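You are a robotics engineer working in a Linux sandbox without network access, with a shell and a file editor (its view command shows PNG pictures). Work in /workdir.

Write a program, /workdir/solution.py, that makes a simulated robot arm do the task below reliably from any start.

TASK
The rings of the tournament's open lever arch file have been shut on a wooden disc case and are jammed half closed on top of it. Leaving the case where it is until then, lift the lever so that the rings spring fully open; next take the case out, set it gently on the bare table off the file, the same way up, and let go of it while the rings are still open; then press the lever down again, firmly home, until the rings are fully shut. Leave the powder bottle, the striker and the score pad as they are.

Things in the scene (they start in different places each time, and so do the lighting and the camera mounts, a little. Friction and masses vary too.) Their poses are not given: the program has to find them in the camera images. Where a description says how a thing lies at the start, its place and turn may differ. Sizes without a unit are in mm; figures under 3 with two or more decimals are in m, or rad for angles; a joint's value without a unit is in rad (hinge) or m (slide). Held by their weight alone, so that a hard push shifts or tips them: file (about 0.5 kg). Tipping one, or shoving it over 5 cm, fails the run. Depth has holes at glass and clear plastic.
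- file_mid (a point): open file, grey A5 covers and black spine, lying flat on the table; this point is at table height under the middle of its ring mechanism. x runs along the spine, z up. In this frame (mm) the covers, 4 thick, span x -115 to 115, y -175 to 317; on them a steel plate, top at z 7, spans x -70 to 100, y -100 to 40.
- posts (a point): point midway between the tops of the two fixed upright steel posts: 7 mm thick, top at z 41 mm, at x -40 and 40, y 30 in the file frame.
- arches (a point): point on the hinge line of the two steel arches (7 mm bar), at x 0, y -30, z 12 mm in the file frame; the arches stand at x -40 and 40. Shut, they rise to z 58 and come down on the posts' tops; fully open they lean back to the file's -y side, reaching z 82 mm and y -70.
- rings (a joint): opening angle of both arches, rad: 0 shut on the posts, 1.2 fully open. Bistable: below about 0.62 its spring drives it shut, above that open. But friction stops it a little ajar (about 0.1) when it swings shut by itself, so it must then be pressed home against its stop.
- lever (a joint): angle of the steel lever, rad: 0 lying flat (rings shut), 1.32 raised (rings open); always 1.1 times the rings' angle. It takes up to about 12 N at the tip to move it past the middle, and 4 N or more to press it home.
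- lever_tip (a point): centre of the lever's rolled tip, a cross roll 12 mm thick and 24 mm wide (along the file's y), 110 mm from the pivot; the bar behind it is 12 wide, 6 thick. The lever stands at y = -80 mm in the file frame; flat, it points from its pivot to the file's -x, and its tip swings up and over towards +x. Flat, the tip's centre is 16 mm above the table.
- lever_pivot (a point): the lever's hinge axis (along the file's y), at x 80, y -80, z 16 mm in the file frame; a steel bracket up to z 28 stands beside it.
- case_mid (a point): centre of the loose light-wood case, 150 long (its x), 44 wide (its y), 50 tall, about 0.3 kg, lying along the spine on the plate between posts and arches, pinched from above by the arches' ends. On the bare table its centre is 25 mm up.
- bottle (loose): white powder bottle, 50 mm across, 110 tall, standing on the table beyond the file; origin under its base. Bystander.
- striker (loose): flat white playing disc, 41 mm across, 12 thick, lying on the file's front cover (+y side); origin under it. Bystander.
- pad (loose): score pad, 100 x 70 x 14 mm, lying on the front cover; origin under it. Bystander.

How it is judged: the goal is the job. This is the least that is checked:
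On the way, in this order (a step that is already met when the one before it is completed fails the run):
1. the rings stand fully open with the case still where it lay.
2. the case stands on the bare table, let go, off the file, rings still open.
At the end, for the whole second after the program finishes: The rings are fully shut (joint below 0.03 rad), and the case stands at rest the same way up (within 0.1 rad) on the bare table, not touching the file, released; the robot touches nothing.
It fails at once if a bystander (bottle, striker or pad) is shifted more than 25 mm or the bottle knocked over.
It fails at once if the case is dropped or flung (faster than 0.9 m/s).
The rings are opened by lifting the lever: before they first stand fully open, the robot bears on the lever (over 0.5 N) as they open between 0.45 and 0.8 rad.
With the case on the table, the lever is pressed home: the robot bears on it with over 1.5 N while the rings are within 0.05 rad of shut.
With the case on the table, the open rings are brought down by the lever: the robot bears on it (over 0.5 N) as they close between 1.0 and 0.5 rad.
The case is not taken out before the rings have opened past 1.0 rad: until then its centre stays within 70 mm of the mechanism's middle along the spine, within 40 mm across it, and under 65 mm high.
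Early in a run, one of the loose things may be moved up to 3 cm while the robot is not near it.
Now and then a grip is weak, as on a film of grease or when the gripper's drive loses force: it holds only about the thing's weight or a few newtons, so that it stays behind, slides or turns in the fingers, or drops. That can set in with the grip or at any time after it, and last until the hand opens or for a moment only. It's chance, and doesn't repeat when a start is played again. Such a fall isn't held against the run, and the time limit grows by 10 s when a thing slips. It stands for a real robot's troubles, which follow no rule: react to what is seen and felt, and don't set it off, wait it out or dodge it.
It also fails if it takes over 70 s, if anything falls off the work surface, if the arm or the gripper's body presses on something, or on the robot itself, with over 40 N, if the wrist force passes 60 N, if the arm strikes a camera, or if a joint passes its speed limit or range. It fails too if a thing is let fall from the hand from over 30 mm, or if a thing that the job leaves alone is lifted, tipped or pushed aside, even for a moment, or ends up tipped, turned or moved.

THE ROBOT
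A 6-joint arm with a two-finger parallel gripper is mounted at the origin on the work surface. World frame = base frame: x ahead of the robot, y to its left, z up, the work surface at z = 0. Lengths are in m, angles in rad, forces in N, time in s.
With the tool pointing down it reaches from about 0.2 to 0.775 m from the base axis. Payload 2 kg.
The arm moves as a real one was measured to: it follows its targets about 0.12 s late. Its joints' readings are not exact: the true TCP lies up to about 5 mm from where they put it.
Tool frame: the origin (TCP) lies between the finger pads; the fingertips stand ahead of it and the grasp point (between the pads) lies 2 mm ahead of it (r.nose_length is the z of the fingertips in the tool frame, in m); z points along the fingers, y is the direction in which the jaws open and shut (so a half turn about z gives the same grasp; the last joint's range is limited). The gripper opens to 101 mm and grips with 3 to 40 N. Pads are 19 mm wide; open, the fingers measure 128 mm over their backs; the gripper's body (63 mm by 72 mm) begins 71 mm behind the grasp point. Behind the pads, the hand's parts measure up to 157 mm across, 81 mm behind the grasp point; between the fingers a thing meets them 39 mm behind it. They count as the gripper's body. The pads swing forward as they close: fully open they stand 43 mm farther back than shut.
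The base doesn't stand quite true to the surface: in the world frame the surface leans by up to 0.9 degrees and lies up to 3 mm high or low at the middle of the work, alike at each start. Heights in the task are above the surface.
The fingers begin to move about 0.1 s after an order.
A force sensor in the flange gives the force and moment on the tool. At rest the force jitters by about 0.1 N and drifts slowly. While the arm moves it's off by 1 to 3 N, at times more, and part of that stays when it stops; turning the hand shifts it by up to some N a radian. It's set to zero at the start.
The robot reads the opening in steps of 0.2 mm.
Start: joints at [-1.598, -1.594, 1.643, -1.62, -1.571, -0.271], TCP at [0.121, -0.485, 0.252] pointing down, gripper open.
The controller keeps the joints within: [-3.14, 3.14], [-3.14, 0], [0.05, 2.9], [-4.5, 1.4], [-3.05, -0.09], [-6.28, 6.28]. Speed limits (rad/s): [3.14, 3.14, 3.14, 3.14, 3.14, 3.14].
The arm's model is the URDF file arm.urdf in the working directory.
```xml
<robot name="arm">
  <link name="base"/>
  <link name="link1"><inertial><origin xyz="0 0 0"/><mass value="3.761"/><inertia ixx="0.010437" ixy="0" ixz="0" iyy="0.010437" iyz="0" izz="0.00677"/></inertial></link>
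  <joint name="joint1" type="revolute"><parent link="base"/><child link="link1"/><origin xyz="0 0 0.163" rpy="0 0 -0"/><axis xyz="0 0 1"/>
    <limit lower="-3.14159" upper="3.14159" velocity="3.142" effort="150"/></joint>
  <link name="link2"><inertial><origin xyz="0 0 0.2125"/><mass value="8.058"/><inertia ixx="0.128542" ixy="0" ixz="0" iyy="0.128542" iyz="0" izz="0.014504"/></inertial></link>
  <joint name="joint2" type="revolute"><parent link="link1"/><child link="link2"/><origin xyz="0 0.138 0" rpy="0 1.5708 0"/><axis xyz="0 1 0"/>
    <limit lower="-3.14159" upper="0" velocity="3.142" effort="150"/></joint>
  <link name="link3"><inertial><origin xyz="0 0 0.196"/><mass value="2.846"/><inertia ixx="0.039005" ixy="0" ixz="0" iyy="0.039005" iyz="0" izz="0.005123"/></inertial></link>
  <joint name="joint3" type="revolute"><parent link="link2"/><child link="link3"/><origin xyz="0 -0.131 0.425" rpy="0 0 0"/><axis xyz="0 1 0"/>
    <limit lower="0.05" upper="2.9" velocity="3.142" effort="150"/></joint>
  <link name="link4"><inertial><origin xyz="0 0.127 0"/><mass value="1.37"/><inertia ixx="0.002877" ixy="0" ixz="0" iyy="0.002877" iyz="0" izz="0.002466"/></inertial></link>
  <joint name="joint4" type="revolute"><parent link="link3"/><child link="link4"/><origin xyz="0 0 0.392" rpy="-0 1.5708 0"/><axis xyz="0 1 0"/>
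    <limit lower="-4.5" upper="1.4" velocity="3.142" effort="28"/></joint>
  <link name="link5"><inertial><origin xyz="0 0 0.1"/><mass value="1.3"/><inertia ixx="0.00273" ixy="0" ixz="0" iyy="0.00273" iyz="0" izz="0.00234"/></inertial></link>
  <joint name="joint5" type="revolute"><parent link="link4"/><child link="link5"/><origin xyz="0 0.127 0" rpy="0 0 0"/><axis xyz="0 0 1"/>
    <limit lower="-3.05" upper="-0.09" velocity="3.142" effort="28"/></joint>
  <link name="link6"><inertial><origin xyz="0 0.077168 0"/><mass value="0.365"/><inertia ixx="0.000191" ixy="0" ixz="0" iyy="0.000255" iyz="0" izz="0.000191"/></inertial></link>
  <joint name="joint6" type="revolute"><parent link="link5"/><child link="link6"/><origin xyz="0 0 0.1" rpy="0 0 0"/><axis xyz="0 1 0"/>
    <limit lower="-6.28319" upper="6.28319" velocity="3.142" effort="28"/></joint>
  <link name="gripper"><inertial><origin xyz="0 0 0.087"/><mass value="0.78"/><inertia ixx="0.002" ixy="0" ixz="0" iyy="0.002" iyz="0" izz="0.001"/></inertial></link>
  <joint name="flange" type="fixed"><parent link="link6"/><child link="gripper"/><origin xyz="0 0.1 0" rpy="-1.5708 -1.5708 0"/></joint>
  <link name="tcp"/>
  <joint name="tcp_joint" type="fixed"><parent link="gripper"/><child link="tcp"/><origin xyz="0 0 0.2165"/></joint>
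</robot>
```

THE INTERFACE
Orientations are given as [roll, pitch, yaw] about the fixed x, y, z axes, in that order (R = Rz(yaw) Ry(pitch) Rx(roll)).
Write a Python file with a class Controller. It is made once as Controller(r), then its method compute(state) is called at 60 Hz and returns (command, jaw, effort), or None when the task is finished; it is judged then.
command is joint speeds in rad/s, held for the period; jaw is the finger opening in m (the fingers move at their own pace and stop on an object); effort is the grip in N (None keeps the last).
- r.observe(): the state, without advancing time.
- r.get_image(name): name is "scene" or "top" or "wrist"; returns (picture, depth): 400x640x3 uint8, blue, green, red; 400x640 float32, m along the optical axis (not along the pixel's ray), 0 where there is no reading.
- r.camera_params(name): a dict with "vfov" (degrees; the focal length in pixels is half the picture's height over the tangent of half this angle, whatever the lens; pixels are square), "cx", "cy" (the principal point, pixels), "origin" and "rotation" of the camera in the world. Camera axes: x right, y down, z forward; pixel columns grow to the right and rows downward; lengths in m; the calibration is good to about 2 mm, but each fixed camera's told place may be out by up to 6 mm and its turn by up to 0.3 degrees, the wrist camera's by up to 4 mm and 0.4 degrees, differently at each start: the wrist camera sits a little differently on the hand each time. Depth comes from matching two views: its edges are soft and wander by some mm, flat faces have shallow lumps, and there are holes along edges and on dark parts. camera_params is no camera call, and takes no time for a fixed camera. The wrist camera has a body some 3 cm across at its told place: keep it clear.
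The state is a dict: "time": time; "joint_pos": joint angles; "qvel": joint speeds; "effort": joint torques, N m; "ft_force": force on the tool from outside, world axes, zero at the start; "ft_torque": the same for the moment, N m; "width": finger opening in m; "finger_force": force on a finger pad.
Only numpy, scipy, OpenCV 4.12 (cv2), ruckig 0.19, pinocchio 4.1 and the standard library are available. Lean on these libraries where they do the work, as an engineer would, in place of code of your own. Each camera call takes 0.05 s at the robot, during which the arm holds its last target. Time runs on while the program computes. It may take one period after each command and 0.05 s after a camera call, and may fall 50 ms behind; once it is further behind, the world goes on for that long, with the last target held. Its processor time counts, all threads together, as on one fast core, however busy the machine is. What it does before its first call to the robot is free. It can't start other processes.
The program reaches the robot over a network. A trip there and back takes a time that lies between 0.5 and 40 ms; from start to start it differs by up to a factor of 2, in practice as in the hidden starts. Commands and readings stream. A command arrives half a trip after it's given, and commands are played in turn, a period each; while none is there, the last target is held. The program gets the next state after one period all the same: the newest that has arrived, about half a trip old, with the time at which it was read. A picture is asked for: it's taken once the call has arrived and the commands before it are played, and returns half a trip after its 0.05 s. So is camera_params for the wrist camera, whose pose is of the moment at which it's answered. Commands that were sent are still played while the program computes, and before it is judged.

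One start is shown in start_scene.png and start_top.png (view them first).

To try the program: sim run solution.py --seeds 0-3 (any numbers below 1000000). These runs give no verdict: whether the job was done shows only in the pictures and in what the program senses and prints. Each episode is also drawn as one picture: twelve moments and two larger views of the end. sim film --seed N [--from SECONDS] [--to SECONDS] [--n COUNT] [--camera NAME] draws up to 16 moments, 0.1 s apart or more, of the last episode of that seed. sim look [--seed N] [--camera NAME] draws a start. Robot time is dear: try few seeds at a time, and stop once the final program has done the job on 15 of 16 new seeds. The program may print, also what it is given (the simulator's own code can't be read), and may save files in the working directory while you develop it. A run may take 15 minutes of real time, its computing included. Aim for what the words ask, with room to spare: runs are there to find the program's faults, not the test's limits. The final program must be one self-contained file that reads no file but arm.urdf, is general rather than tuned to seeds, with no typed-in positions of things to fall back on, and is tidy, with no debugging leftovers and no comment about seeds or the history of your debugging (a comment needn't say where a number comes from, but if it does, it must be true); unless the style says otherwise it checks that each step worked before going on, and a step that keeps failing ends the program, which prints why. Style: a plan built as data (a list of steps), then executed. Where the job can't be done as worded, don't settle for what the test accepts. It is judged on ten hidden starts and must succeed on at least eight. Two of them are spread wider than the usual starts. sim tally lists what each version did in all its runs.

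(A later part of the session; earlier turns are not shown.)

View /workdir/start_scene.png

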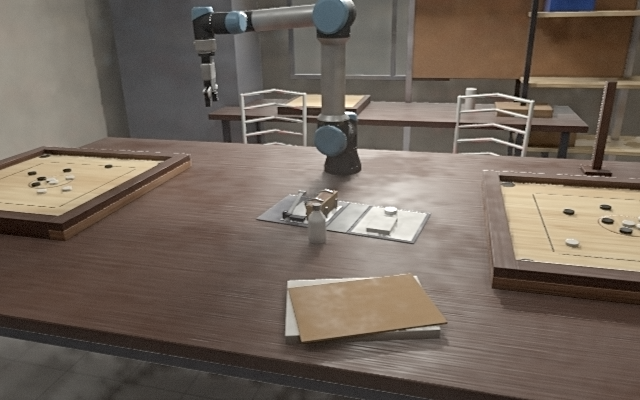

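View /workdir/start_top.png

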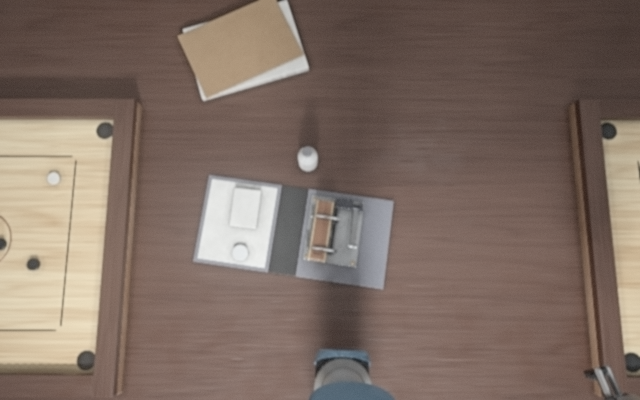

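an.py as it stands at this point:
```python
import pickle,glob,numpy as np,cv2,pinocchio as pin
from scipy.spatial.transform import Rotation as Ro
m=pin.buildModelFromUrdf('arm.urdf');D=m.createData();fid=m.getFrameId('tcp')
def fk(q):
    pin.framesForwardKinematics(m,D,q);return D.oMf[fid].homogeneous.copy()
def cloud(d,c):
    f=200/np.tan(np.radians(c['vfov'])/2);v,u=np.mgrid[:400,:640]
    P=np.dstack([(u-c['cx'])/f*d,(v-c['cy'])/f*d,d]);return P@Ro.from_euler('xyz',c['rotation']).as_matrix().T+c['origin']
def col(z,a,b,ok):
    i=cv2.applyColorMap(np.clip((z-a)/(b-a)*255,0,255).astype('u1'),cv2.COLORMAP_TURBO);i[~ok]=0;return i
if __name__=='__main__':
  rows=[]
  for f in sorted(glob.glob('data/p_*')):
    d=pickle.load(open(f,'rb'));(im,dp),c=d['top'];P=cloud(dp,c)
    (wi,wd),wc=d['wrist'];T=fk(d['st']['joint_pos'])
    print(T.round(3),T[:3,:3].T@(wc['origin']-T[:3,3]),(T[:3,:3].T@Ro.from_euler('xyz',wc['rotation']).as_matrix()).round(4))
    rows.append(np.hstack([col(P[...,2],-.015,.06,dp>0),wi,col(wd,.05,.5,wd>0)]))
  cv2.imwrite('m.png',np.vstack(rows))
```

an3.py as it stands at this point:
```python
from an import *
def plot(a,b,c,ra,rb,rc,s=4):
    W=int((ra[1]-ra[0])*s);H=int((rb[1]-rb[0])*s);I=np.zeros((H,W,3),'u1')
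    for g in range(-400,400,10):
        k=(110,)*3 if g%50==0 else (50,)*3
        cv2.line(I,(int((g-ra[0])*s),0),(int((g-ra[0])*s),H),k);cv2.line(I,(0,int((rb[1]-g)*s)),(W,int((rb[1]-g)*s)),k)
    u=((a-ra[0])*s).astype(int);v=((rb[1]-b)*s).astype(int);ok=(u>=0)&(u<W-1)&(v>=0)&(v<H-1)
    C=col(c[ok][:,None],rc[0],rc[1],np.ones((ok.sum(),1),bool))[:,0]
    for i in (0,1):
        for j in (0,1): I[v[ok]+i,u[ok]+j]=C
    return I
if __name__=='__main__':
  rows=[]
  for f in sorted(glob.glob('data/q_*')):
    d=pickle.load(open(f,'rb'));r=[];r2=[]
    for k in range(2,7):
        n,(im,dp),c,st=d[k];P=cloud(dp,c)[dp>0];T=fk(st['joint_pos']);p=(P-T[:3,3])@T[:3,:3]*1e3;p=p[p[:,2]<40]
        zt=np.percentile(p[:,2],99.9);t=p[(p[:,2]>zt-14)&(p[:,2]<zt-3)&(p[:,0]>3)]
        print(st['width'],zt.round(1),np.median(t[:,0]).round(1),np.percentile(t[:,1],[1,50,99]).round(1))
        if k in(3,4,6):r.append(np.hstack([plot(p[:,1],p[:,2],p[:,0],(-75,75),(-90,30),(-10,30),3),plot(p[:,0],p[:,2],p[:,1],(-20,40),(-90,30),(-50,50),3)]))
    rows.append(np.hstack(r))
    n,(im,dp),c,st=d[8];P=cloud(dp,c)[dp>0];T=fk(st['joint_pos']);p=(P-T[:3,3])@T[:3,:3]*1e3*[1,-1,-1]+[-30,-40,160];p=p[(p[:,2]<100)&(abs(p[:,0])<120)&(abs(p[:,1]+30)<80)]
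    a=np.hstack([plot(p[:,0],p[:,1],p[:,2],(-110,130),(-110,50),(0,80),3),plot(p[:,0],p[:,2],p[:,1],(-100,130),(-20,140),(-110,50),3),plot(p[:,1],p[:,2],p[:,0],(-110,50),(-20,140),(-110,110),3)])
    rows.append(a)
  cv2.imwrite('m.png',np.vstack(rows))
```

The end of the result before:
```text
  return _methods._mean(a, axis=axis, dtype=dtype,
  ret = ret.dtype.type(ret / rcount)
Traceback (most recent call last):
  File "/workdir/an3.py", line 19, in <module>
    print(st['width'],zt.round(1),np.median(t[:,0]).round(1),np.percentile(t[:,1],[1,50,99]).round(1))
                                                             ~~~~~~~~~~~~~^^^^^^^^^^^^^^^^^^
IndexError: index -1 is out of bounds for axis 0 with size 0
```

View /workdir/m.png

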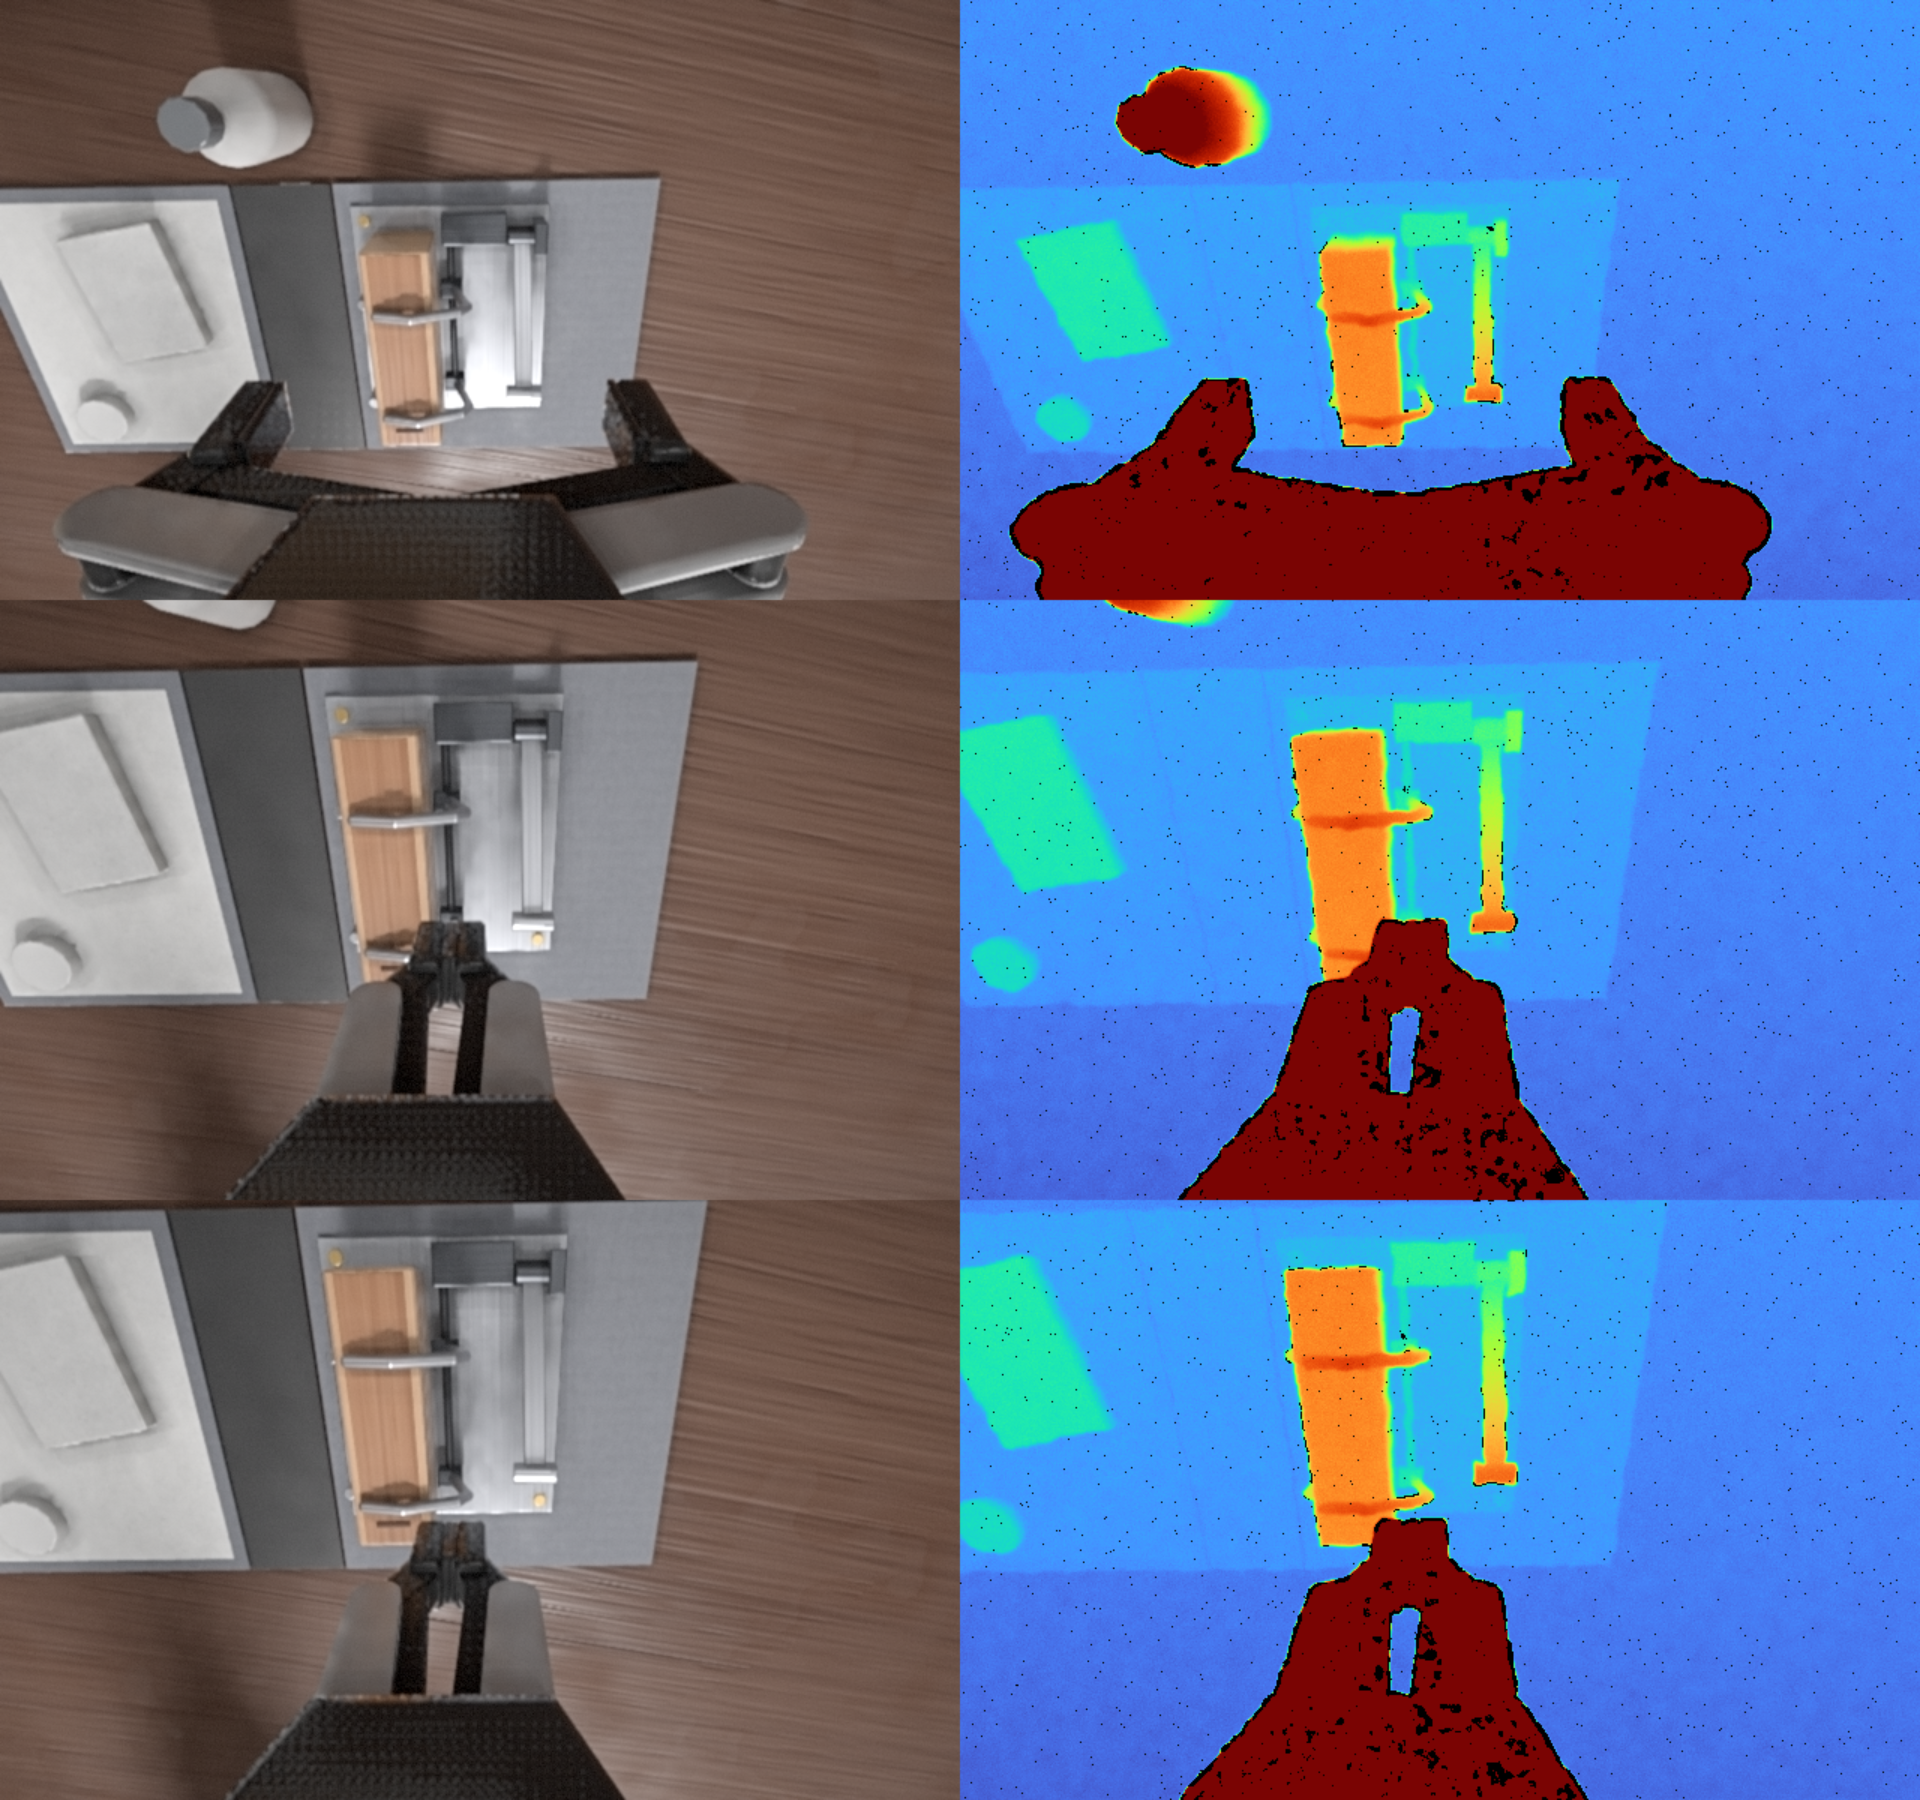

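```bash
cd /workdir; sed -i 's/p=p\[p\[:,2\]<40\]/p=p[(p[:,2]<40)\&(p[:,0]>2)]/' an3.py; python3 an3.py
```

View /workdir/m.png

```text
0.100812 -27.0 7.8 [-64.8  48.2  61.3]
0.069936 1.0 7.9 [-49.9 -37.   45. ]
0.044081999999999996 9.6 7.9 [-37.1 -24.3  32.4]
0.023993999999999998 15.7 8.2 [-26.8 -14.6  22.6]
-0.0 17.3 7.9 [-15.   -1.   11.2]
0.100812 -27.7 7.6 [-61.9 -48.2  64.4]
0.069936 0.1 7.7 [-46.3  36.7  49.3]
0.044081999999999996 9.6 7.7 [-32.7 -19.7  36.4]
0.023993999999999998 14.1 7.4 [-23.2 -10.6  26. ]
-0.0 16.3 7.6 [-10.3   2.3  14.2]
```

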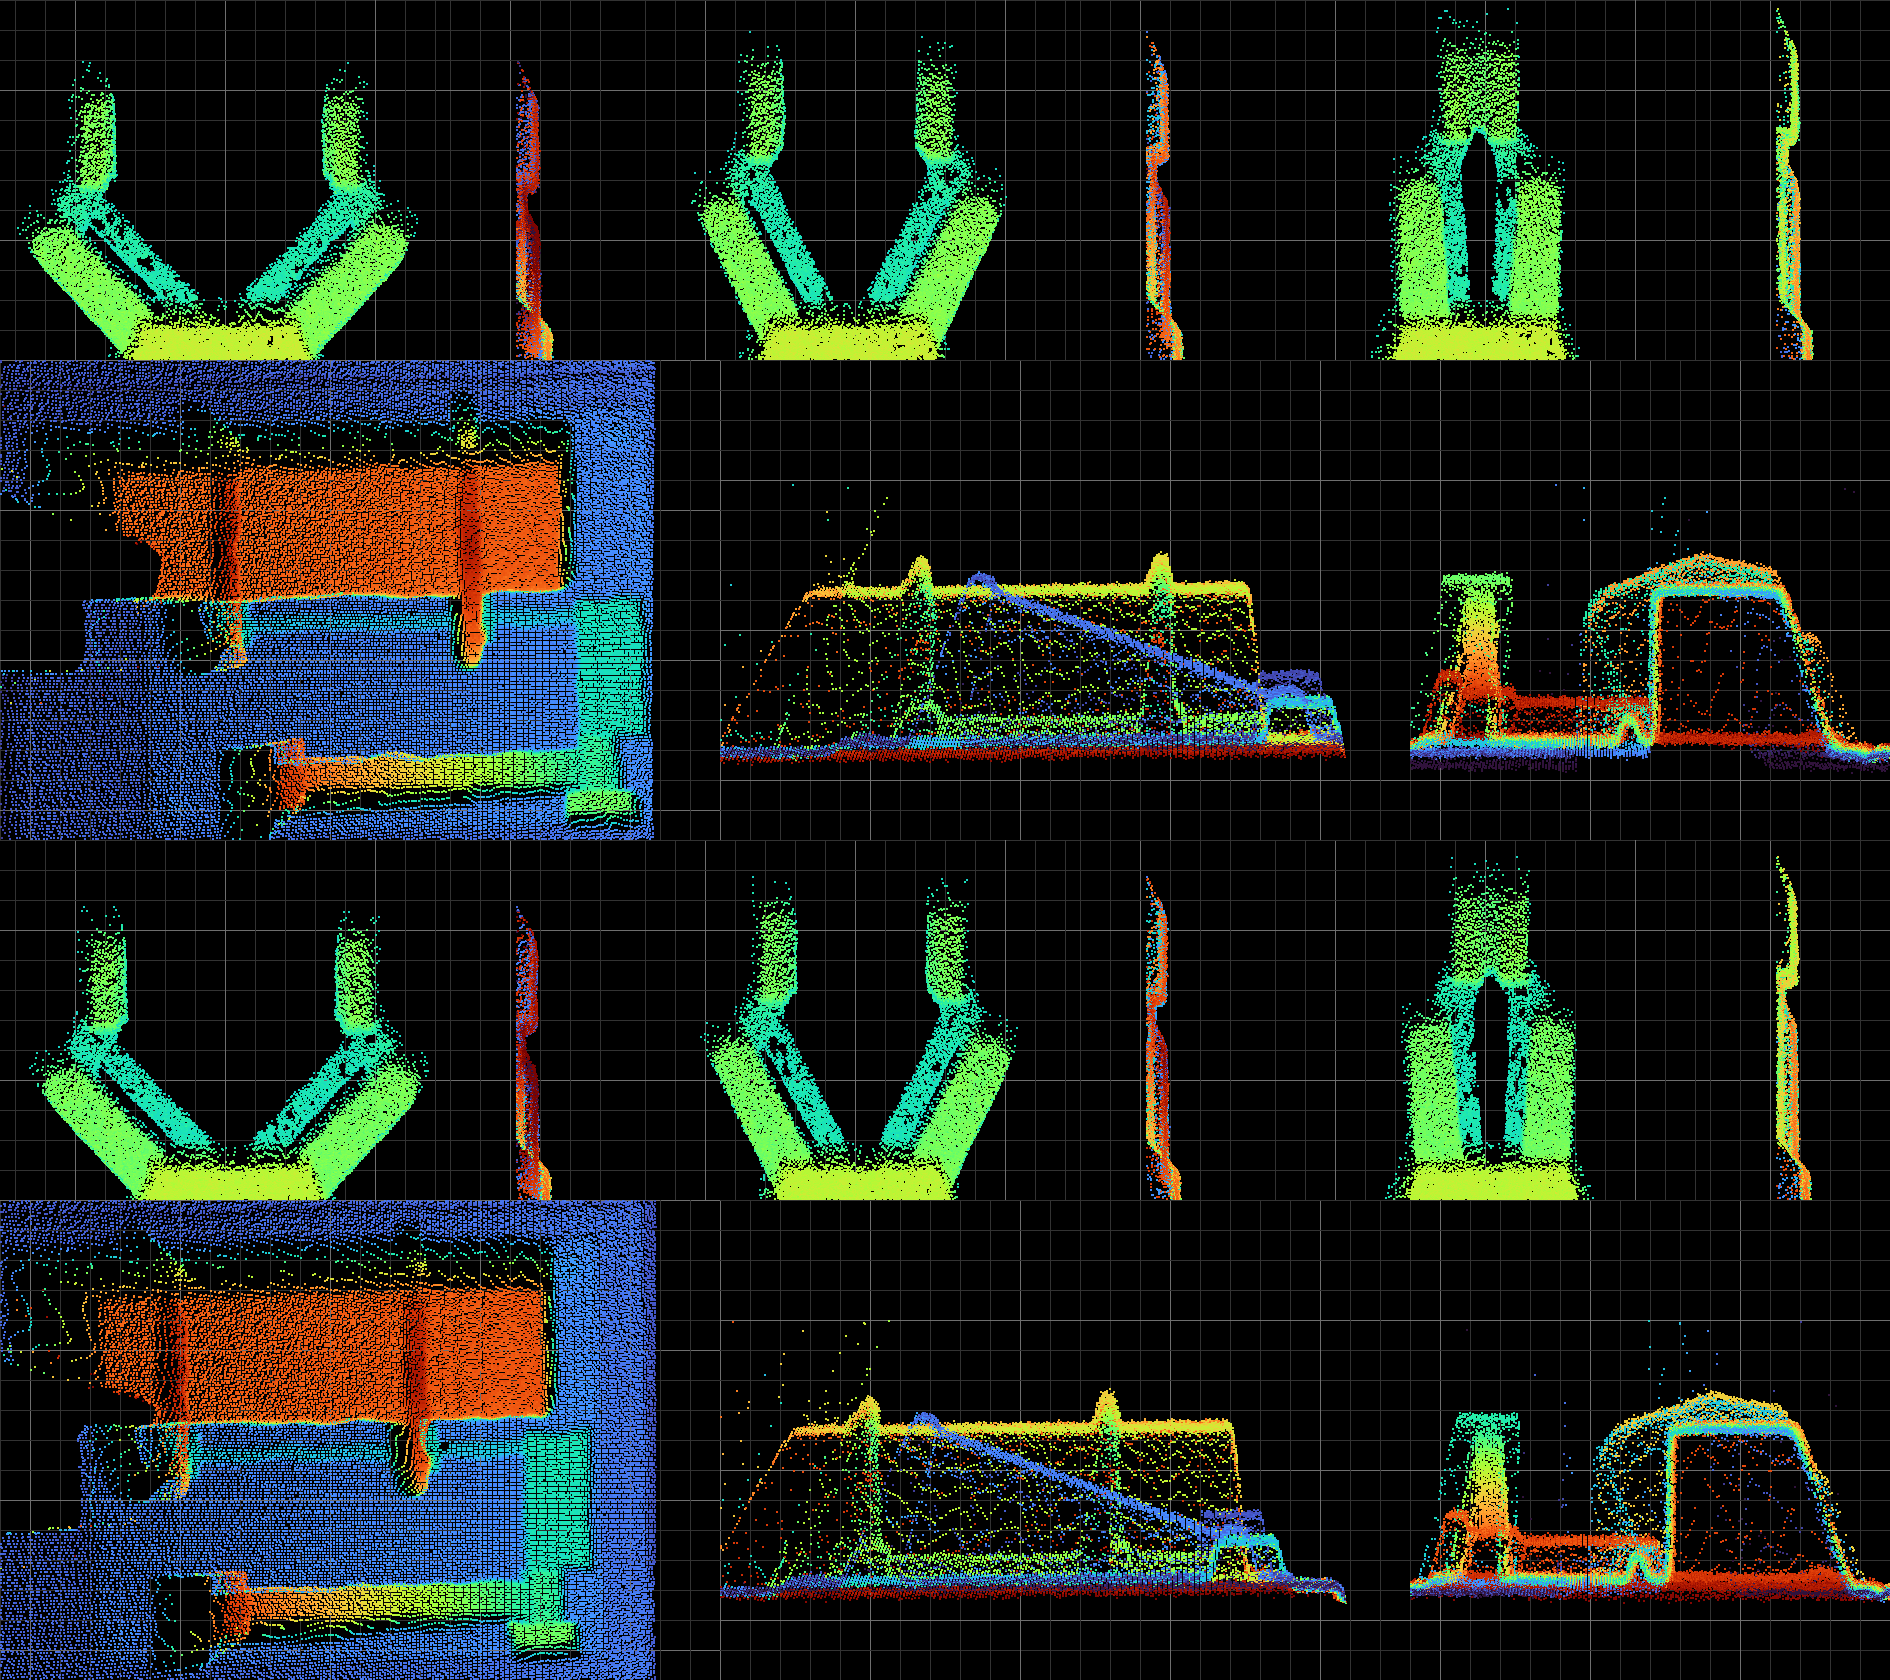

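```bash
cd /workdir; cat > solution.py <<'E'
"""Free a wooden case from the rings of a lever arch file, then shut the rings.

PLAN, at the end of this file, lists the steps. Each has an action and a check,
both generators that yield one joint-speed command per control period.
Units are m, rad, N and s.
"""
from dataclasses import dataclass
from typing import Callable

import cv2
import numpy as np
import pinocchio as pin
import ruckig
from scipy.optimize import least_squares
from scipy.special import expit

DT = 1 / 60
UP = np.array([0.0, 0.0, 1.0])

# The file, in its own frame. Rectangles are (x min, x max, y min, y max).
COVER, COVER_TOP = (-0.115, 0.115, -0.175, 0.317), 0.004
PLATE, PLATE_TOP = (-0.070, 0.100, -0.100, 0.040), 0.007
RING_X, OPEN_ARCH_TOP = 0.040, 0.082
PIVOT = np.array([0.080, -0.080, 0.016])
LEVER_LENGTH, BAR_THICKNESS = 0.110, 0.006
ROLL_RADIUS, ROLL_WIDTH = 0.006, 0.024
LEVER_RAISED, LEVER_AJAR = 1.32, 0.11
CASE_LENGTH, CASE_WIDTH, CASE_HEIGHT = 0.150, 0.044, 0.050

# The hand.
JAW_OPEN = 0.101
FINGER_LINK, FINGER_LINK_OFFSET = 0.055, 0.0033
FINGER_SIDE = 0.0078        # tool x of the fingers' side that faces the wrist camera

# How the job is done.
VIEW_POINT = np.array([0.0, -0.040, 0.170])     # TCP in the file frame
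TRAVEL_HEIGHT = 0.170       # TCP height at which the fingers clear lever and bottle
REACH = (0.29, 0.72)        # distances from the base at which the case may be set down
ROLL_BITE, CASE_BITE = 0.011, 0.026             # how far the fingertips overlap them
ROLL_GRIP, CASE_GRIP = 20.0, 35.0
HOME_FORCE = 14.0


class StepFailed(Exception):
    """An attempt at a step did not work; the message says why."""


def require(condition, why):
    if not condition:
        raise StepFailed(why)


# ---------------------------------------------------------------- geometry

def wrap(angle, period=2 * np.pi):
    return (angle + period / 2) % period - period / 2


def yaw_of(pose):
    return np.arctan2(pose.rotation[1, 0], pose.rotation[0, 0])


def planar_pose(x, y, z, yaw):
    return pin.SE3(pin.rpy.rpyToMatrix(0.0, 0.0, float(yaw)), np.array([x, y, z], float))


def to_local(pose, points):
    return (points - pose.translation) @ pose.rotation


def to_world(pose, points):
    return np.asarray(points) @ pose.rotation.T + pose.translation


def outside(rect, points):
    """How far points lie outside a rectangle in x or y; negative inside it."""
    x, y = points[..., 0], points[..., 1]
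    return np.maximum(np.maximum(rect[0] - x, x - rect[1]), np.maximum(rect[2] - y, y - rect[3]))


def lever_axes(angle):
    """Unit vectors in the file frame: from pivot to tip, and the way the tip rises."""
    c, s = np.cos(angle), np.sin(angle)
    return np.array([-c, 0.0, s]), np.array([s, 0.0, c])


def lever_tip(angle):
    return PIVOT + LEVER_LENGTH * lever_axes(angle)[0]


def finger_setback(width):
    """How much farther back the fingertips stand at this opening than shut."""
    shut, now = (np.sqrt(FINGER_LINK ** 2 - (FINGER_LINK_OFFSET + w / 2) ** 2) for w in (0.0, width))
    return shut - now


# -------------------------------------------------------------- perception

def point_image(depth, params):
    """World point of every pixel; NaN where there is no reading."""
    rows, cols = depth.shape
    focal = rows / 2 / np.tan(np.radians(params["vfov"]) / 2)
    v, u = np.ogrid[:rows, :cols]
    z = np.where(depth > 0, cv2.medianBlur(depth, 3), np.nan)
    camera = pin.SE3(pin.rpy.rpyToMatrix(np.asarray(params["rotation"], float)),
                     np.asarray(params["origin"], float))
    return to_world(camera, np.dstack([(u - params["cx"]) / focal * z, (v - params["cy"]) / focal * z, z]))


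def wrist_camera_shift(points, tip_z):
    """Shift that puts the fingertips, as seen in the tool frame, where they really are."""
    x, y, z = np.moveaxis(points, -1, 0)
    tips = []
    for side in (-1, 1):
        finger = points[(np.abs(x - FINGER_SIDE) < 0.008) & (np.abs(z - tip_z + 0.004) < 0.014)
                        & (side * y > 0.035) & (side * y < 0.08)]
        require(len(finger) > 100, "the wrist camera does not see the fingers")
        face_x = np.median(finger[:, 0])
        face = finger[np.abs(finger[:, 0] - face_x) < 0.002]
        tips.append([face_x, np.percentile(face[:, 1], [5, 95]).mean(), np.percentile(face[:, 2], 98)])
    return np.array([FINGER_SIDE, 0.0, tip_z]) - np.mean(tips, axis=0)


def find_table(points):
    """A frame on the work surface, from an overhead point image."""
    sample = points[::6, ::6].reshape(-1, 3)
    sample = sample[np.abs(sample[:, 2]) < 0.025]
    design = np.c_[sample[:, :2], np.ones(len(sample))]
    slope_x, slope_y, height = least_squares(lambda p: design @ p - sample[:, 2], np.zeros(3),
                                             loss="cauchy", f_scale=0.002).x
    return pin.SE3(pin.rpy.rpyToMatrix(slope_y, -slope_x, 0.0), height * UP)


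def blobs(mask, min_pixels):
    count, labels, stats, _ = cv2.connectedComponentsWithStats(mask.astype(np.uint8))
    return [labels == i for i in range(1, count) if stats[i, cv2.CC_STAT_AREA] >= min_pixels]


def case_outlines(points, cell):
    """(x, y, yaw) of all that has the case's size and height, for points in a frame on the table."""
    high = points[(points[..., 2] > 0.038) & (points[..., 2] < 0.078)][:, :2]
    high = high[np.abs(high).max(axis=1) < 0.9]
    if len(high) == 0:
        return []
    corner = high.min(axis=0) - 0.03
    cells = np.round((high - corner) / cell).astype(int)
    grid = np.zeros(cells.max(axis=0) + int(0.03 / cell), np.uint8)
    grid[cells[:, 0], cells[:, 1]] = 1
    for operation, size in ((cv2.MORPH_CLOSE, 0.005), (cv2.MORPH_OPEN, 0.026)):
        n = 2 * max(1, round(size / cell / 2)) + 1
        grid = cv2.morphologyEx(grid, operation, cv2.getStructuringElement(cv2.MORPH_ELLIPSE, (n, n)))
    found = []
    for blob in blobs(grid, 0.5 * CASE_LENGTH * CASE_WIDTH / cell ** 2):
        xy = np.argwhere(blob) * cell + corner
        variances, axes = np.linalg.eigh(np.cov(xy.T))
        width, length = np.sqrt(12 * variances)
        if abs(length - CASE_LENGTH) < 0.03 and abs(width - CASE_WIDTH) < 0.018:
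            found.append((*xy.mean(axis=0), np.arctan2(axes[1, 1], axes[0, 1])))
    return found


def guess_file(points, table):
    """Rough file frame from overhead: at the case, turned so that the lever is on its -y side."""
    best, most = None, 10
    for x, y, yaw in case_outlines(to_local(table, points), 0.003):
        for turn in (0.0, np.pi):
            frame = table * planar_pose(x, y, 0.0, yaw + turn)
            local = to_local(frame, points)
            lever = np.count_nonzero((outside((-0.06, 0.10, -0.10, -0.06), local) < 0)
                                     & (local[..., 2] > 0.025) & (local[..., 2] < 0.08))
            if lever > most:
                best, most = frame, lever
    require(best is not None, "no case with a lever beside it is seen from above")
    return best


def fit_file(points, frame):
    """Refine the file frame by fitting the steps from table to cover to plate."""
    sample = points[::4, ::4].reshape(-1, 3)

    def misfit(twist, local, softness):
        p = to_local(pin.exp6(twist), local)
        return (COVER_TOP * expit(-outside(COVER, p) / softness)
                + (PLATE_TOP - COVER_TOP) * expit(-outside(PLATE, p) / softness) - p[:, 2])

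    local = to_local(frame, sample)
    sample = sample[(outside(COVER, local) < 0.08) & (local[:, 1] < 0.2) & (np.abs(local[:, 2]) < 0.03)]
    require(len(sample) > 2000, "the file is out of the wrist camera's view")
    frame = frame * planar_pose(0, 0, -np.median(misfit(np.zeros(6), to_local(frame, sample), 0.01)), 0)
    for softness in (0.010, 0.004, 0.0015):
        local = to_local(frame, sample)
        local = local[np.abs(misfit(np.zeros(6), local, softness)) < 0.006]
        fit = least_squares(misfit, np.zeros(6), args=(local, softness), loss="soft_l1",
                            f_scale=0.001, x_scale="jac", ftol=1e-4, max_nfev=15)
        frame = frame * pin.exp6(fit.x)
    rim = np.abs(outside(COVER, local)) < 0.012
    require(np.percentile(np.abs(fit.fun[rim]), 75) < 0.0015, "the file's outline does not fit what is seen")
    return frame


def fit_lever(points, frame):
    """The lever angle that lays bar and roll on the most points."""
    p = to_local(frame, points) - PIVOT
    radius = np.hypot(p[..., 0], p[..., 2])
    p = p[(np.abs(p[..., 1]) < 0.004) & (p[..., 2] > -0.003) & (radius > 0.035) & (radius < 0.122)]

    def distance(angle):
        along, across = (p @ axis for axis in lever_axes(angle))
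        bar = np.hypot(along - np.clip(along, 0, LEVER_LENGTH), across - BAR_THICKNESS / 2)
        roll = np.abs(np.hypot(along - LEVER_LENGTH, across) - ROLL_RADIUS)
        return np.minimum(bar, roll)

    angles = np.arange(-0.06, LEVER_RAISED + 0.1, 0.004)
    support = [np.exp(-(distance(a) / 0.002) ** 2).sum() for a in angles]
    require(max(support) > 40, "the lever is not seen")
    return angles[np.argmax(support)]


def fit_case(points, frame):
    """Pose of the middle of the case's top face in `frame` (one on the table), or None."""
    local = to_local(frame, points)
    outlines = case_outlines(local, 0.0015)
    if not outlines:
        return None
    x, y, yaw = outlines[0]
    rough = planar_pose(x, y, 0.0, wrap(yaw, np.pi))
    p = to_local(rough, local[local[..., 2] > 0.03])
    p = p[outside((-0.095, 0.095, -0.03, 0.03), p) < 0]
    design = np.c_[p[:, :2], np.ones(len(p))]
    core = outside((-0.06, 0.06, -0.013, 0.013), p) < 0
    plane = least_squares(lambda c: design[core] @ c - p[core, 2], [0, 0, np.median(p[core, 2])],
                          loss="cauchy", f_scale=0.001).x
    face = p[np.abs(design @ plane - p[:, 2]) < 0.003]
    slices = [face[np.abs(face[:, 0] - x) < 0.005] for x in np.arange(-0.06, 0.061, 0.01)]
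    spine = np.array([np.percentile(s[:, :2], [3, 97], axis=0).mean(axis=0) for s in slices if len(s) > 20])
    skew, mid_y = np.polyfit(spine[:, 0], spine[:, 1], 1)
    mid_x = np.percentile(face[:, 0], [0.3, 99.7]).mean()
    middle = np.array([mid_x, mid_y, plane @ [mid_x, mid_y, 1]])
    return rough * pin.SE3(pin.rpy.rpyToMatrix(np.arctan(plane[1]), -np.arctan(plane[0]), skew), middle)


def choose_spot(obstacles, frame, start):
    """Nearest place for the case from `start`, in the file frame: off the file, clear, within reach."""
    def room(spot):
        pose = planar_pose(*spot, 0.0, yaw_of(start))
        half = CASE_LENGTH / 2, CASE_WIDTH / 2
        edge = [[x, y, 0.0] for x in np.linspace(-half[0], half[0], 7) for y in (-half[1], half[1])]
        gaps = outside((-half[0], half[0], -half[1], half[1]), to_local(pose, obstacles))
        return outside(COVER, to_world(pose, edge)).min(), gaps.min(initial=np.inf)

    here = start.translation[:2]
    spots = np.mgrid[-0.36:here[0] + 1e-6:0.01, -0.36:here[1] + 0.01:0.01].reshape(2, -1).T
    for spot in spots[np.argsort(np.linalg.norm(spots - here, axis=1))]:
        if not REACH[0] < np.linalg.norm(to_world(frame, [*spot, 0.0])[:2]) < REACH[1]:
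            continue
        if min(room(spot)) > 0.04 and all(room(on_way)[1] > 0.02 for on_way in np.linspace(here, spot, 6)[1:]):
            return spot
    raise StepFailed("there is no bare table within reach for the case")


# ------------------------------------------------------------------ motion

def profile(start, goal, speed, acceleration):
    """Jerk-limited straight run from rest to rest, one point per period."""
    n = len(start)
    query = ruckig.InputParameter(n)
    query.current_position, query.target_position = list(start), list(goal)
    query.max_velocity, query.max_acceleration = list(speed), list(acceleration)
    query.max_jerk = [8 * a for a in acceleration]
    query.synchronization = ruckig.Synchronization.Phase
    path = ruckig.Trajectory(n)
    ruckig.Ruckig(n).calculate(query, path)
    for t in np.arange(DT, path.duration + DT, DT):
        yield np.array(path.at_time(min(t, path.duration))[0])


class Arm:
    """Moves the hand, pointing down, and keeps track of the target it has been given."""

    def __init__(self):
        self.model = pin.buildModelFromUrdf("arm.urdf")
        self.data = self.model.createData()
        self.tcp = self.model.getFrameId("tcp")
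        self.state = self.q = self.position = self.yaw = None
        self.jaw, self.effort = JAW_OPEN, ROLL_GRIP
        self.smooth_force, self.force_zero = np.zeros(3), np.zeros(3)

    def update(self, state):
        self.state = state
        self.smooth_force += 0.5 * (state["ft_force"] - self.smooth_force)
        if self.q is None:
            self.q = np.array(state["joint_pos"], float)
            self.position, self.yaw = self.pose.translation.copy(), yaw_of(self.pose)

    @property
    def pose(self):
        return self.forward(np.asarray(self.state["joint_pos"], float))

    @property
    def force(self):
        return self.smooth_force - self.force_zero

    @property
    def width(self):
        return self.state["width"]

    def forward(self, q):
        pin.framesForwardKinematics(self.model, self.data, q)
        return self.data.oMf[self.tcp].copy()

    def inverse(self, position, yaw, q):
        rotation = pin.rpy.rpyToMatrix(np.pi, 0.0, float(yaw))
        for _ in range(80):
            pose = self.forward(q)
            error = np.r_[position - pose.translation, pin.log3(rotation @ pose.rotation.T)]
            if np.abs(error).max() < 1e-6:
                break
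            jacobian = pin.computeFrameJacobian(self.model, self.data, q, self.tcp, pin.LOCAL_WORLD_ALIGNED)
            change = np.linalg.solve(jacobian, error)
            q = q + change / max(1.0, np.abs(change).max() / 0.2)
        margin = np.minimum(q - self.model.lowerPositionLimit, self.model.upperPositionLimit - q).min()
        require(np.abs(error).max() < 1e-4 and margin > 0.03, "the place is out of the arm's reach")
        return q

    def command(self, q):
        limit = 0.8 * self.model.velocityLimit
        speed = np.clip((q - self.q) / DT, -limit, limit)
        self.q = self.q + speed * DT
        return speed

    def step_to(self, position, yaw=None):
        yaw = self.yaw if yaw is None else yaw
        q = self.inverse(position, yaw, self.q)
        self.position, self.yaw = np.array(position), yaw
        return self.command(q)

    def wait(self, seconds):
        for _ in range(round(seconds / DT)):
            yield np.zeros(6)

    def swing_to(self, position, yaw):
        """A long move, in joint space, round the base."""
        seed = self.q.copy()
        seed[0] += wrap(np.arctan2(position[1], position[0]) - np.arctan2(self.position[1], self.position[0]))
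        for q in profile(self.q, self.inverse(position, yaw, seed), [1.3] * 6, [2.5] * 6):
            yield self.command(q)
        self.position, self.yaw = np.array(position), yaw

    def move_to(self, position, yaw=None, speed=0.3, until=lambda: False):
        """A straight move. Returns True if `until` cut it short."""
        turn = 0.0 if yaw is None else wrap(yaw - self.yaw)
        for point in profile(np.r_[self.position, self.yaw], np.r_[position, self.yaw + turn],
                             [speed] * 3 + [1.2], [1.0] * 3 + [4.0]):
            if until():
                return True
            yield self.step_to(point[:3], point[3])
        return False

    def tare(self):
        """Let the arm settle and take the force reading as zero."""
        yield from self.wait(0.2)
        readings = []
        for command in self.wait(0.15):
            readings.append(self.state["ft_force"])
            yield command
        self.force_zero = np.mean(readings, axis=0)

    def set_jaw(self, width, effort=None):
        """Move the fingers and wait until they have arrived or stopped on something."""
        self.jaw, self.effort = width, effort or self.effort
        widths = []
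        for command in self.wait(1.8):
            widths.append(self.width)
            if abs(self.width - width) < 0.001 or (len(widths) > 24 and np.ptp(widths[-8:]) < 0.0003):
                return
            yield command

    def holds(self, width):
        return abs(self.width - width) < 0.005

    def press_down(self, force, lowest, speed):
        """Go down, slowing as the load builds, until it is `force`. False if the TCP gets to `lowest` first."""
        while self.position[2] > lowest:
            share = self.force[2] / force
            if share >= 1:
                return True
            yield self.step_to(self.position - UP * speed * DT * np.clip(1 - share, 0.2, 1.0))
        return False


# ----------------------------------------------------------------- the job

class Job:
    """The actions and checks of the plan, and what has been seen so far."""

    def __init__(self, robot, arm):
        self.robot, self.arm = robot, arm
        self.camera_shift = np.zeros(3)
        self.file = None        # the file frame in the world
        self.lever = None       # the lever's angle
        self.case = None        # the case's top face in the world
        self.clutter = None     # world points of what stands on the table

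    def fingertips(self, width):
        return self.robot.nose_length - finger_setback(width)

    def points(self, camera):
        _, depth = self.robot.get_image(camera)
        points = point_image(depth, self.robot.camera_params(camera))
        return points + self.arm.pose.rotation @ self.camera_shift if camera == "wrist" else points

    def rise(self):
        x, y, z = to_local(self.file, self.arm.position)
        if z < TRAVEL_HEIGHT - 0.015:
            yield from self.arm.move_to(to_world(self.file, [x, y, TRAVEL_HEIGHT]))

    def view_from(self, position, yaw):
        yield from self.rise()
        self.arm.jaw = JAW_OPEN
        yield from self.arm.move_to(position, yaw)
        yield from self.arm.set_jaw(JAW_OPEN)
        yield from self.arm.wait(0.2)
        return self.points("wrist")

    def inspect_file(self):
        points = yield from self.view_from(to_world(self.file, VIEW_POINT), yaw_of(self.file))
        self.file = fit_file(points, self.file)
        self.lever = fit_lever(points, self.file)
        case = fit_case(points, self.file)
        if case is not None:
            self.case = self.file * case

    def inspect_case(self):
        """Look where the case is thought to be, from higher up if need be."""
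        for height in (TRAVEL_HEIGHT, 2 * TRAVEL_HEIGHT):
            x, y, _ = to_local(self.file, to_world(self.case, [-0.03, 0.0, 0.0]))
            points = yield from self.view_from(to_world(self.file, [x, y, height]), yaw_of(self.case))
            case = fit_case(points, self.file)
            if case is not None:
                self.case = self.file * case
                return
        raise StepFailed("the case is not seen")

    def reach_down(self, position, yaw, width):
        """Bring the fingers, `width` apart, down to `position` from above; stop if they meet anything."""
        arm = self.arm
        arm.jaw = width
        yield from arm.move_to([*position[:2], arm.position[2]], yaw)
        yield from arm.set_jaw(width)
        yield from arm.tare()
        blocked = yield from arm.move_to(position, speed=0.12, until=lambda: arm.force[2] > 7)
        require(not blocked, "the fingers met something on the way down")
        yield from arm.tare()

    # Finding the file

    def survey(self):
        yield from self.arm.set_jaw(JAW_OPEN)
        self.camera_shift += wrist_camera_shift(to_local(self.arm.pose, self.points("wrist")),
                                                self.fingertips(JAW_OPEN))
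        points = self.points("top")
        table = find_table(points)
        self.file = guess_file(points, table)
        height = to_local(table, points)[..., 2]
        raised = ((height > 0.012) & (height < 0.2)).astype(np.uint8)
        self.clutter = points[cv2.morphologyEx(raised, cv2.MORPH_OPEN, np.ones((3, 3), np.uint8)) > 0][::5]

    def check_survey(self):
        require(np.linalg.norm(self.camera_shift) < 0.01, "the fingers are not seen where they should be")
        yield from self.arm.wait(DT)

    def go_to_file(self):
        yield from self.arm.swing_to(to_world(self.file, VIEW_POINT), yaw_of(self.file))

    # Working the lever

    def swing_lever(self, goal):
        """Pinch the roll by its ends, so that it can turn between the pads, and lead it round the pivot."""
        arm, frame = self.arm, self.file
        hand_offset = UP * (self.fingertips(ROLL_WIDTH) - ROLL_BITE)
        loose = ROLL_WIDTH + 0.016
        yield from self.rise()
        yield from self.reach_down(to_world(frame, lever_tip(self.lever)) + hand_offset, yaw_of(frame), loose)
        yield from arm.set_jaw(0.0, ROLL_GRIP)
        give = np.zeros(3)
        for angle, in profile([self.lever], [goal], [0.4], [1.5]):
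            force = frame.rotation.T @ arm.force
            if not arm.holds(ROLL_WIDTH) or np.linalg.norm(force) > 30:
                break
            outward, _ = lever_axes(angle)
            thrust = 0.0 if goal > self.lever else 6.0 * np.clip((angle - 0.7) / 0.5, 0, 1)
            give += DT * 0.0005 * (outward * (force @ outward - thrust) + [0.0, force[1], 0.0])
            yield arm.step_to(to_world(frame, lever_tip(angle) + give) + hand_offset)
        yield from arm.wait(0.15)
        yield from arm.set_jaw(loose)

    def raise_lever(self):
        yield from self.swing_lever(LEVER_RAISED - 0.06)

    def check_rings_open(self):
        yield from self.inspect_file()
        require(self.lever > LEVER_RAISED - 0.06, f"the lever stands at only {self.lever:.2f} rad")

    def lower_lever(self):
        yield from self.swing_lever(LEVER_AJAR + 0.08)

    def check_lever_down(self):
        yield from self.inspect_file()
        require(self.lever < 0.45, f"the lever is still up at {self.lever:.2f} rad")

    def press_home(self):
        arm = self.arm
        on_roll = UP * (ROLL_RADIUS + self.fingertips(0.0))
        yield from self.rise()
        yield from self.reach_down(to_world(self.file, lever_tip(self.lever)) + on_roll + 0.006 * UP,
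                                   yaw_of(self.file), 0.0)
        home = to_world(self.file, lever_tip(0.0)) + on_roll
        pressed = yield from arm.press_down(HOME_FORCE, home[2] - 0.007, 0.02)
        yield from arm.wait(0.4)
        yield from arm.move_to(arm.position + 0.005 * UP, speed=0.02)
        require(pressed, "the lever's stop was not felt")

    def check_rings_shut(self):
        yield from self.inspect_file()
        require(self.lever < 0.025, f"the lever is still ajar by {self.lever:.3f} rad")

    # Moving the case

    def move_case(self):
        arm, frame = self.arm, self.file
        require(self.case is not None, "the case is not seen")
        case = frame.inverse() * self.case
        x, y, top = case.translation
        below_top = CASE_BITE - self.fingertips(CASE_WIDTH)
        on_table = CASE_HEIGHT - below_top

        clear_x = min(x, -(RING_X + CASE_LENGTH / 2 + 0.02))
        obstacles = to_local(frame, self.clutter)
        spot = choose_spot(obstacles[outside(PLATE, obstacles) > 0.045], frame,
                           planar_pose(clear_x, y, 0.0, yaw_of(case)))
        high = OPEN_ARCH_TOP + 0.008 + self.fingertips(CASE_WIDTH)
        low = on_table + PLATE_TOP + 0.013
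        route = [[x, y, high], [clear_x, y, high]] if x > clear_x else []
        route += [[clear_x, y, low], [*spot, low], [*spot, on_table + 0.008]]

        yield from self.rise()
        yield from self.reach_down(to_world(frame, [x, y, top - below_top]), yaw_of(self.case), CASE_WIDTH + 0.02)
        yield from arm.set_jaw(0.0, CASE_GRIP)
        for point in route:
            lost = yield from arm.move_to(to_world(frame, point), speed=0.2,
                                          until=lambda: not arm.holds(CASE_WIDTH) or np.linalg.norm(arm.force) > 12)
            if lost:
                break
        if arm.holds(CASE_WIDTH):
            x, y, _ = to_local(frame, arm.position)
            yield from arm.press_down(3.0, to_world(frame, [x, y, on_table - 0.006])[2], 0.015)
        yield from arm.set_jaw(CASE_WIDTH + 0.02)
        self.case = planar_pose(*arm.position, arm.yaw)

    def check_case_on_table(self):
        yield from self.inspect_case()
        case = self.file.inverse() * self.case
        edge = [[x, y, 0.0] for x in np.linspace(-0.075, 0.075, 7) for y in (-0.022, 0.022)]
        require(outside(COVER, to_world(case, edge)).min() > 0.01, "the case is not clear of the file")


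@dataclass(frozen=True)
class Step:
    name: str
    action: Callable
    check: Callable
    tries: int = 3


PLAN = [
    Step("survey the table", Job.survey, Job.check_survey),
    Step("go to the file", Job.go_to_file, Job.inspect_file),
    Step("lift the lever", Job.raise_lever, Job.check_rings_open),
    Step("set the case on the table", Job.move_case, Job.check_case_on_table),
    Step("return to the file", Job.rise, Job.inspect_file),
    Step("bring the lever down", Job.lower_lever, Job.check_lever_down),
    Step("press the lever home", Job.press_home, Job.check_rings_shut),
]


def execute(plan, job):
    for step in plan:
        for attempt in range(1, step.tries + 1):
            try:
                yield from step.action(job)
                yield from step.check(job)
                break
            except StepFailed as why:
                print(f"{step.name}, try {attempt}: {why}")
        else:
            print(f"Giving up: could not {step.name}.")
            return
    print("Done: the case is on the table and the rings are shut.")


class Controller:
    def __init__(self, r):
        cv2.setNumThreads(1)
        self.arm = Arm()
        self.commands = execute(PLAN, Job(r, self.arm))

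    def compute(self, state):
        self.arm.update(state)
        command = next(self.commands, None)
        return None if command is None else (command, self.arm.jaw, self.arm.effort)
E
cat > off.py <<'E'
from solution import *
import pickle,glob,time
np.set_printoptions(precision=4,suppress=True)
A=Arm()
for f in sorted(glob.glob('data/p_*')):
    d=pickle.load(open(f,'rb'));(im,dp),c=d['top'];P=point_image(dp,c);t=find_table(P);g=guess_file(P,t)
    (im,dp),c=d['wrist']
    print(g.translation,yaw_of(g),wrist_camera_shift(to_local(A.forward(d['st']['joint_pos']),point_image(dp,c)),.017-finger_setback(.101)))
for f in sorted(glob.glob('data/q_*')):
    d=pickle.load(open(f,'rb'));n,(im,dp),c,st=d[0];t0=time.time();P=point_image(dp,c);t=find_table(P);g=guess_file(P,t);print('g',g.translation,pin.rpy.matrixToRpy(g.rotation),time.time()-t0)
    for k in (1,2):
        n,(im,dp),c,st=d[k];print(wrist_camera_shift(to_local(A.forward(st['joint_pos']),point_image(dp,c)),.017-finger_setback(.101)))
    for k in range(2,9):
        n,(im,dp),c,st=d[k];t0=time.time();P=point_image(dp,c);F=fit_file(P,g);a=fit_lever(P,F);C=fit_case(P,F)
        L=to_local(F,P);r=L[(np.abs(L-lever_tip(a)-[0,0,.004])<[.008,.02,.004]).all(-1)]
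        print(F.translation,pin.rpy.matrixToRpy(F.rotation),round(a,3),None if C is None else (C.translation,round(yaw_of(C),3)),round(time.time()-t0,2),np.percentile(r[:,1],[2,98]) if len(r) else 0)
E
python3 off.py
```

```text
[0.5809 0.1006 0.0007] 0.15539745554602338 [0.0001 0.0017 0.0015]
[ 0.6444 -0.0226  0.0099] -0.23043563411214577 [ 0.0013 -0.0013 -0.0001]
[0.5812 0.1002 0.0096] 0.21358296589830855 [ 0.0006 -0.0021  0.0017]
g [0.5809 0.1006 0.0007] [ 0.0001 -0.0067  0.1554] 0.02459573745727539
[0.     0.0018 0.0014]
[0.0002 0.0018 0.0013]
[0.5872 0.092  0.006 ] [-0.0047 -0.0115  0.1791] 0.368 (array([-0.0037, -0.    ,  0.0576]), np.float64(-0.01)) 0.06 [-0.0897 -0.0696]
[0.5872 0.0919 0.0061] [-0.0047 -0.0114  0.179 ] 0.372 (array([-0.0037, -0.    ,  0.0576]), np.float64(-0.008)) 0.07 [-0.0792 -0.0703]
[0.5872 0.0917 0.0061] [-0.0046 -0.0114  0.1787] 0.372 (array([-0.0037, -0.0014,  0.0575]), np.float64(-0.003)) 0.06 0
[0.5873 0.0918 0.0061] [-0.0046 -0.0114  0.1783] 0.368 None 0.06 [-0.09   -0.0755]
[0.5871 0.0919 0.0061] [-0.0047 -0.0116  0.1787] 0.368 None 0.06 [-0.0887 -0.0694]
[0.5874 0.092  0.0061] [-0.0048 -0.0115  0.1791] 0.372 None 0.07 [-0.09   -0.0682]
[0.5868 0.092  0.0061] [-0.0048 -0.0119  0.1787] 0.372 (array([-0.003 ,  0.0005,  0.0576]), np.float64(-0.004)) 0.08 [-0.0903 -0.0687]
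g [0.5812 0.1002 0.0096] [-0.0046 -0.007   0.2136] 0.018095970153808594
[ 0.0007 -0.002   0.0026]
[ 0.0005 -0.002   0.0017]
[0.5707 0.0927 0.0065] [-0.0011 -0.0117  0.2137] 0.364 (array([0.0081, 0.0012, 0.0576]), np.float64(0.018)) 0.07 [-0.0903 -0.0692]
[0.5707 0.0925 0.0065] [-0.0011 -0.0116  0.2147] 0.368 (array([0.0083, 0.0016, 0.0577]), np.float64(0.013)) 0.06 [-0.0905 -0.0693]
[0.5707 0.0924 0.0065] [-0.001  -0.0118  0.2154] 0.364 None 0.05 [-0.0681 -0.068 ]
[0.5707 0.0924 0.0065] [-0.0011 -0.0119  0.2138] 0.368 None 0.06 0
[0.5706 0.0925 0.0065] [-0.0012 -0.0118  0.2146] 0.368 None 0.06 0
[0.5708 0.0925 0.0065] [-0.0012 -0.0117  0.2144] 0.368 (array([0.0124, 0.0039, 0.0577]), np.float64(-0.046)) 0.08 [-0.0905 -0.0681]
[0.5709 0.0928 0.0066] [-0.0012 -0.0118  0.2151] 0.368 (array([0.0081, 0.0019, 0.0577]), np.float64(0.009)) 0.07 [-0.0901 -0.069 ]
```

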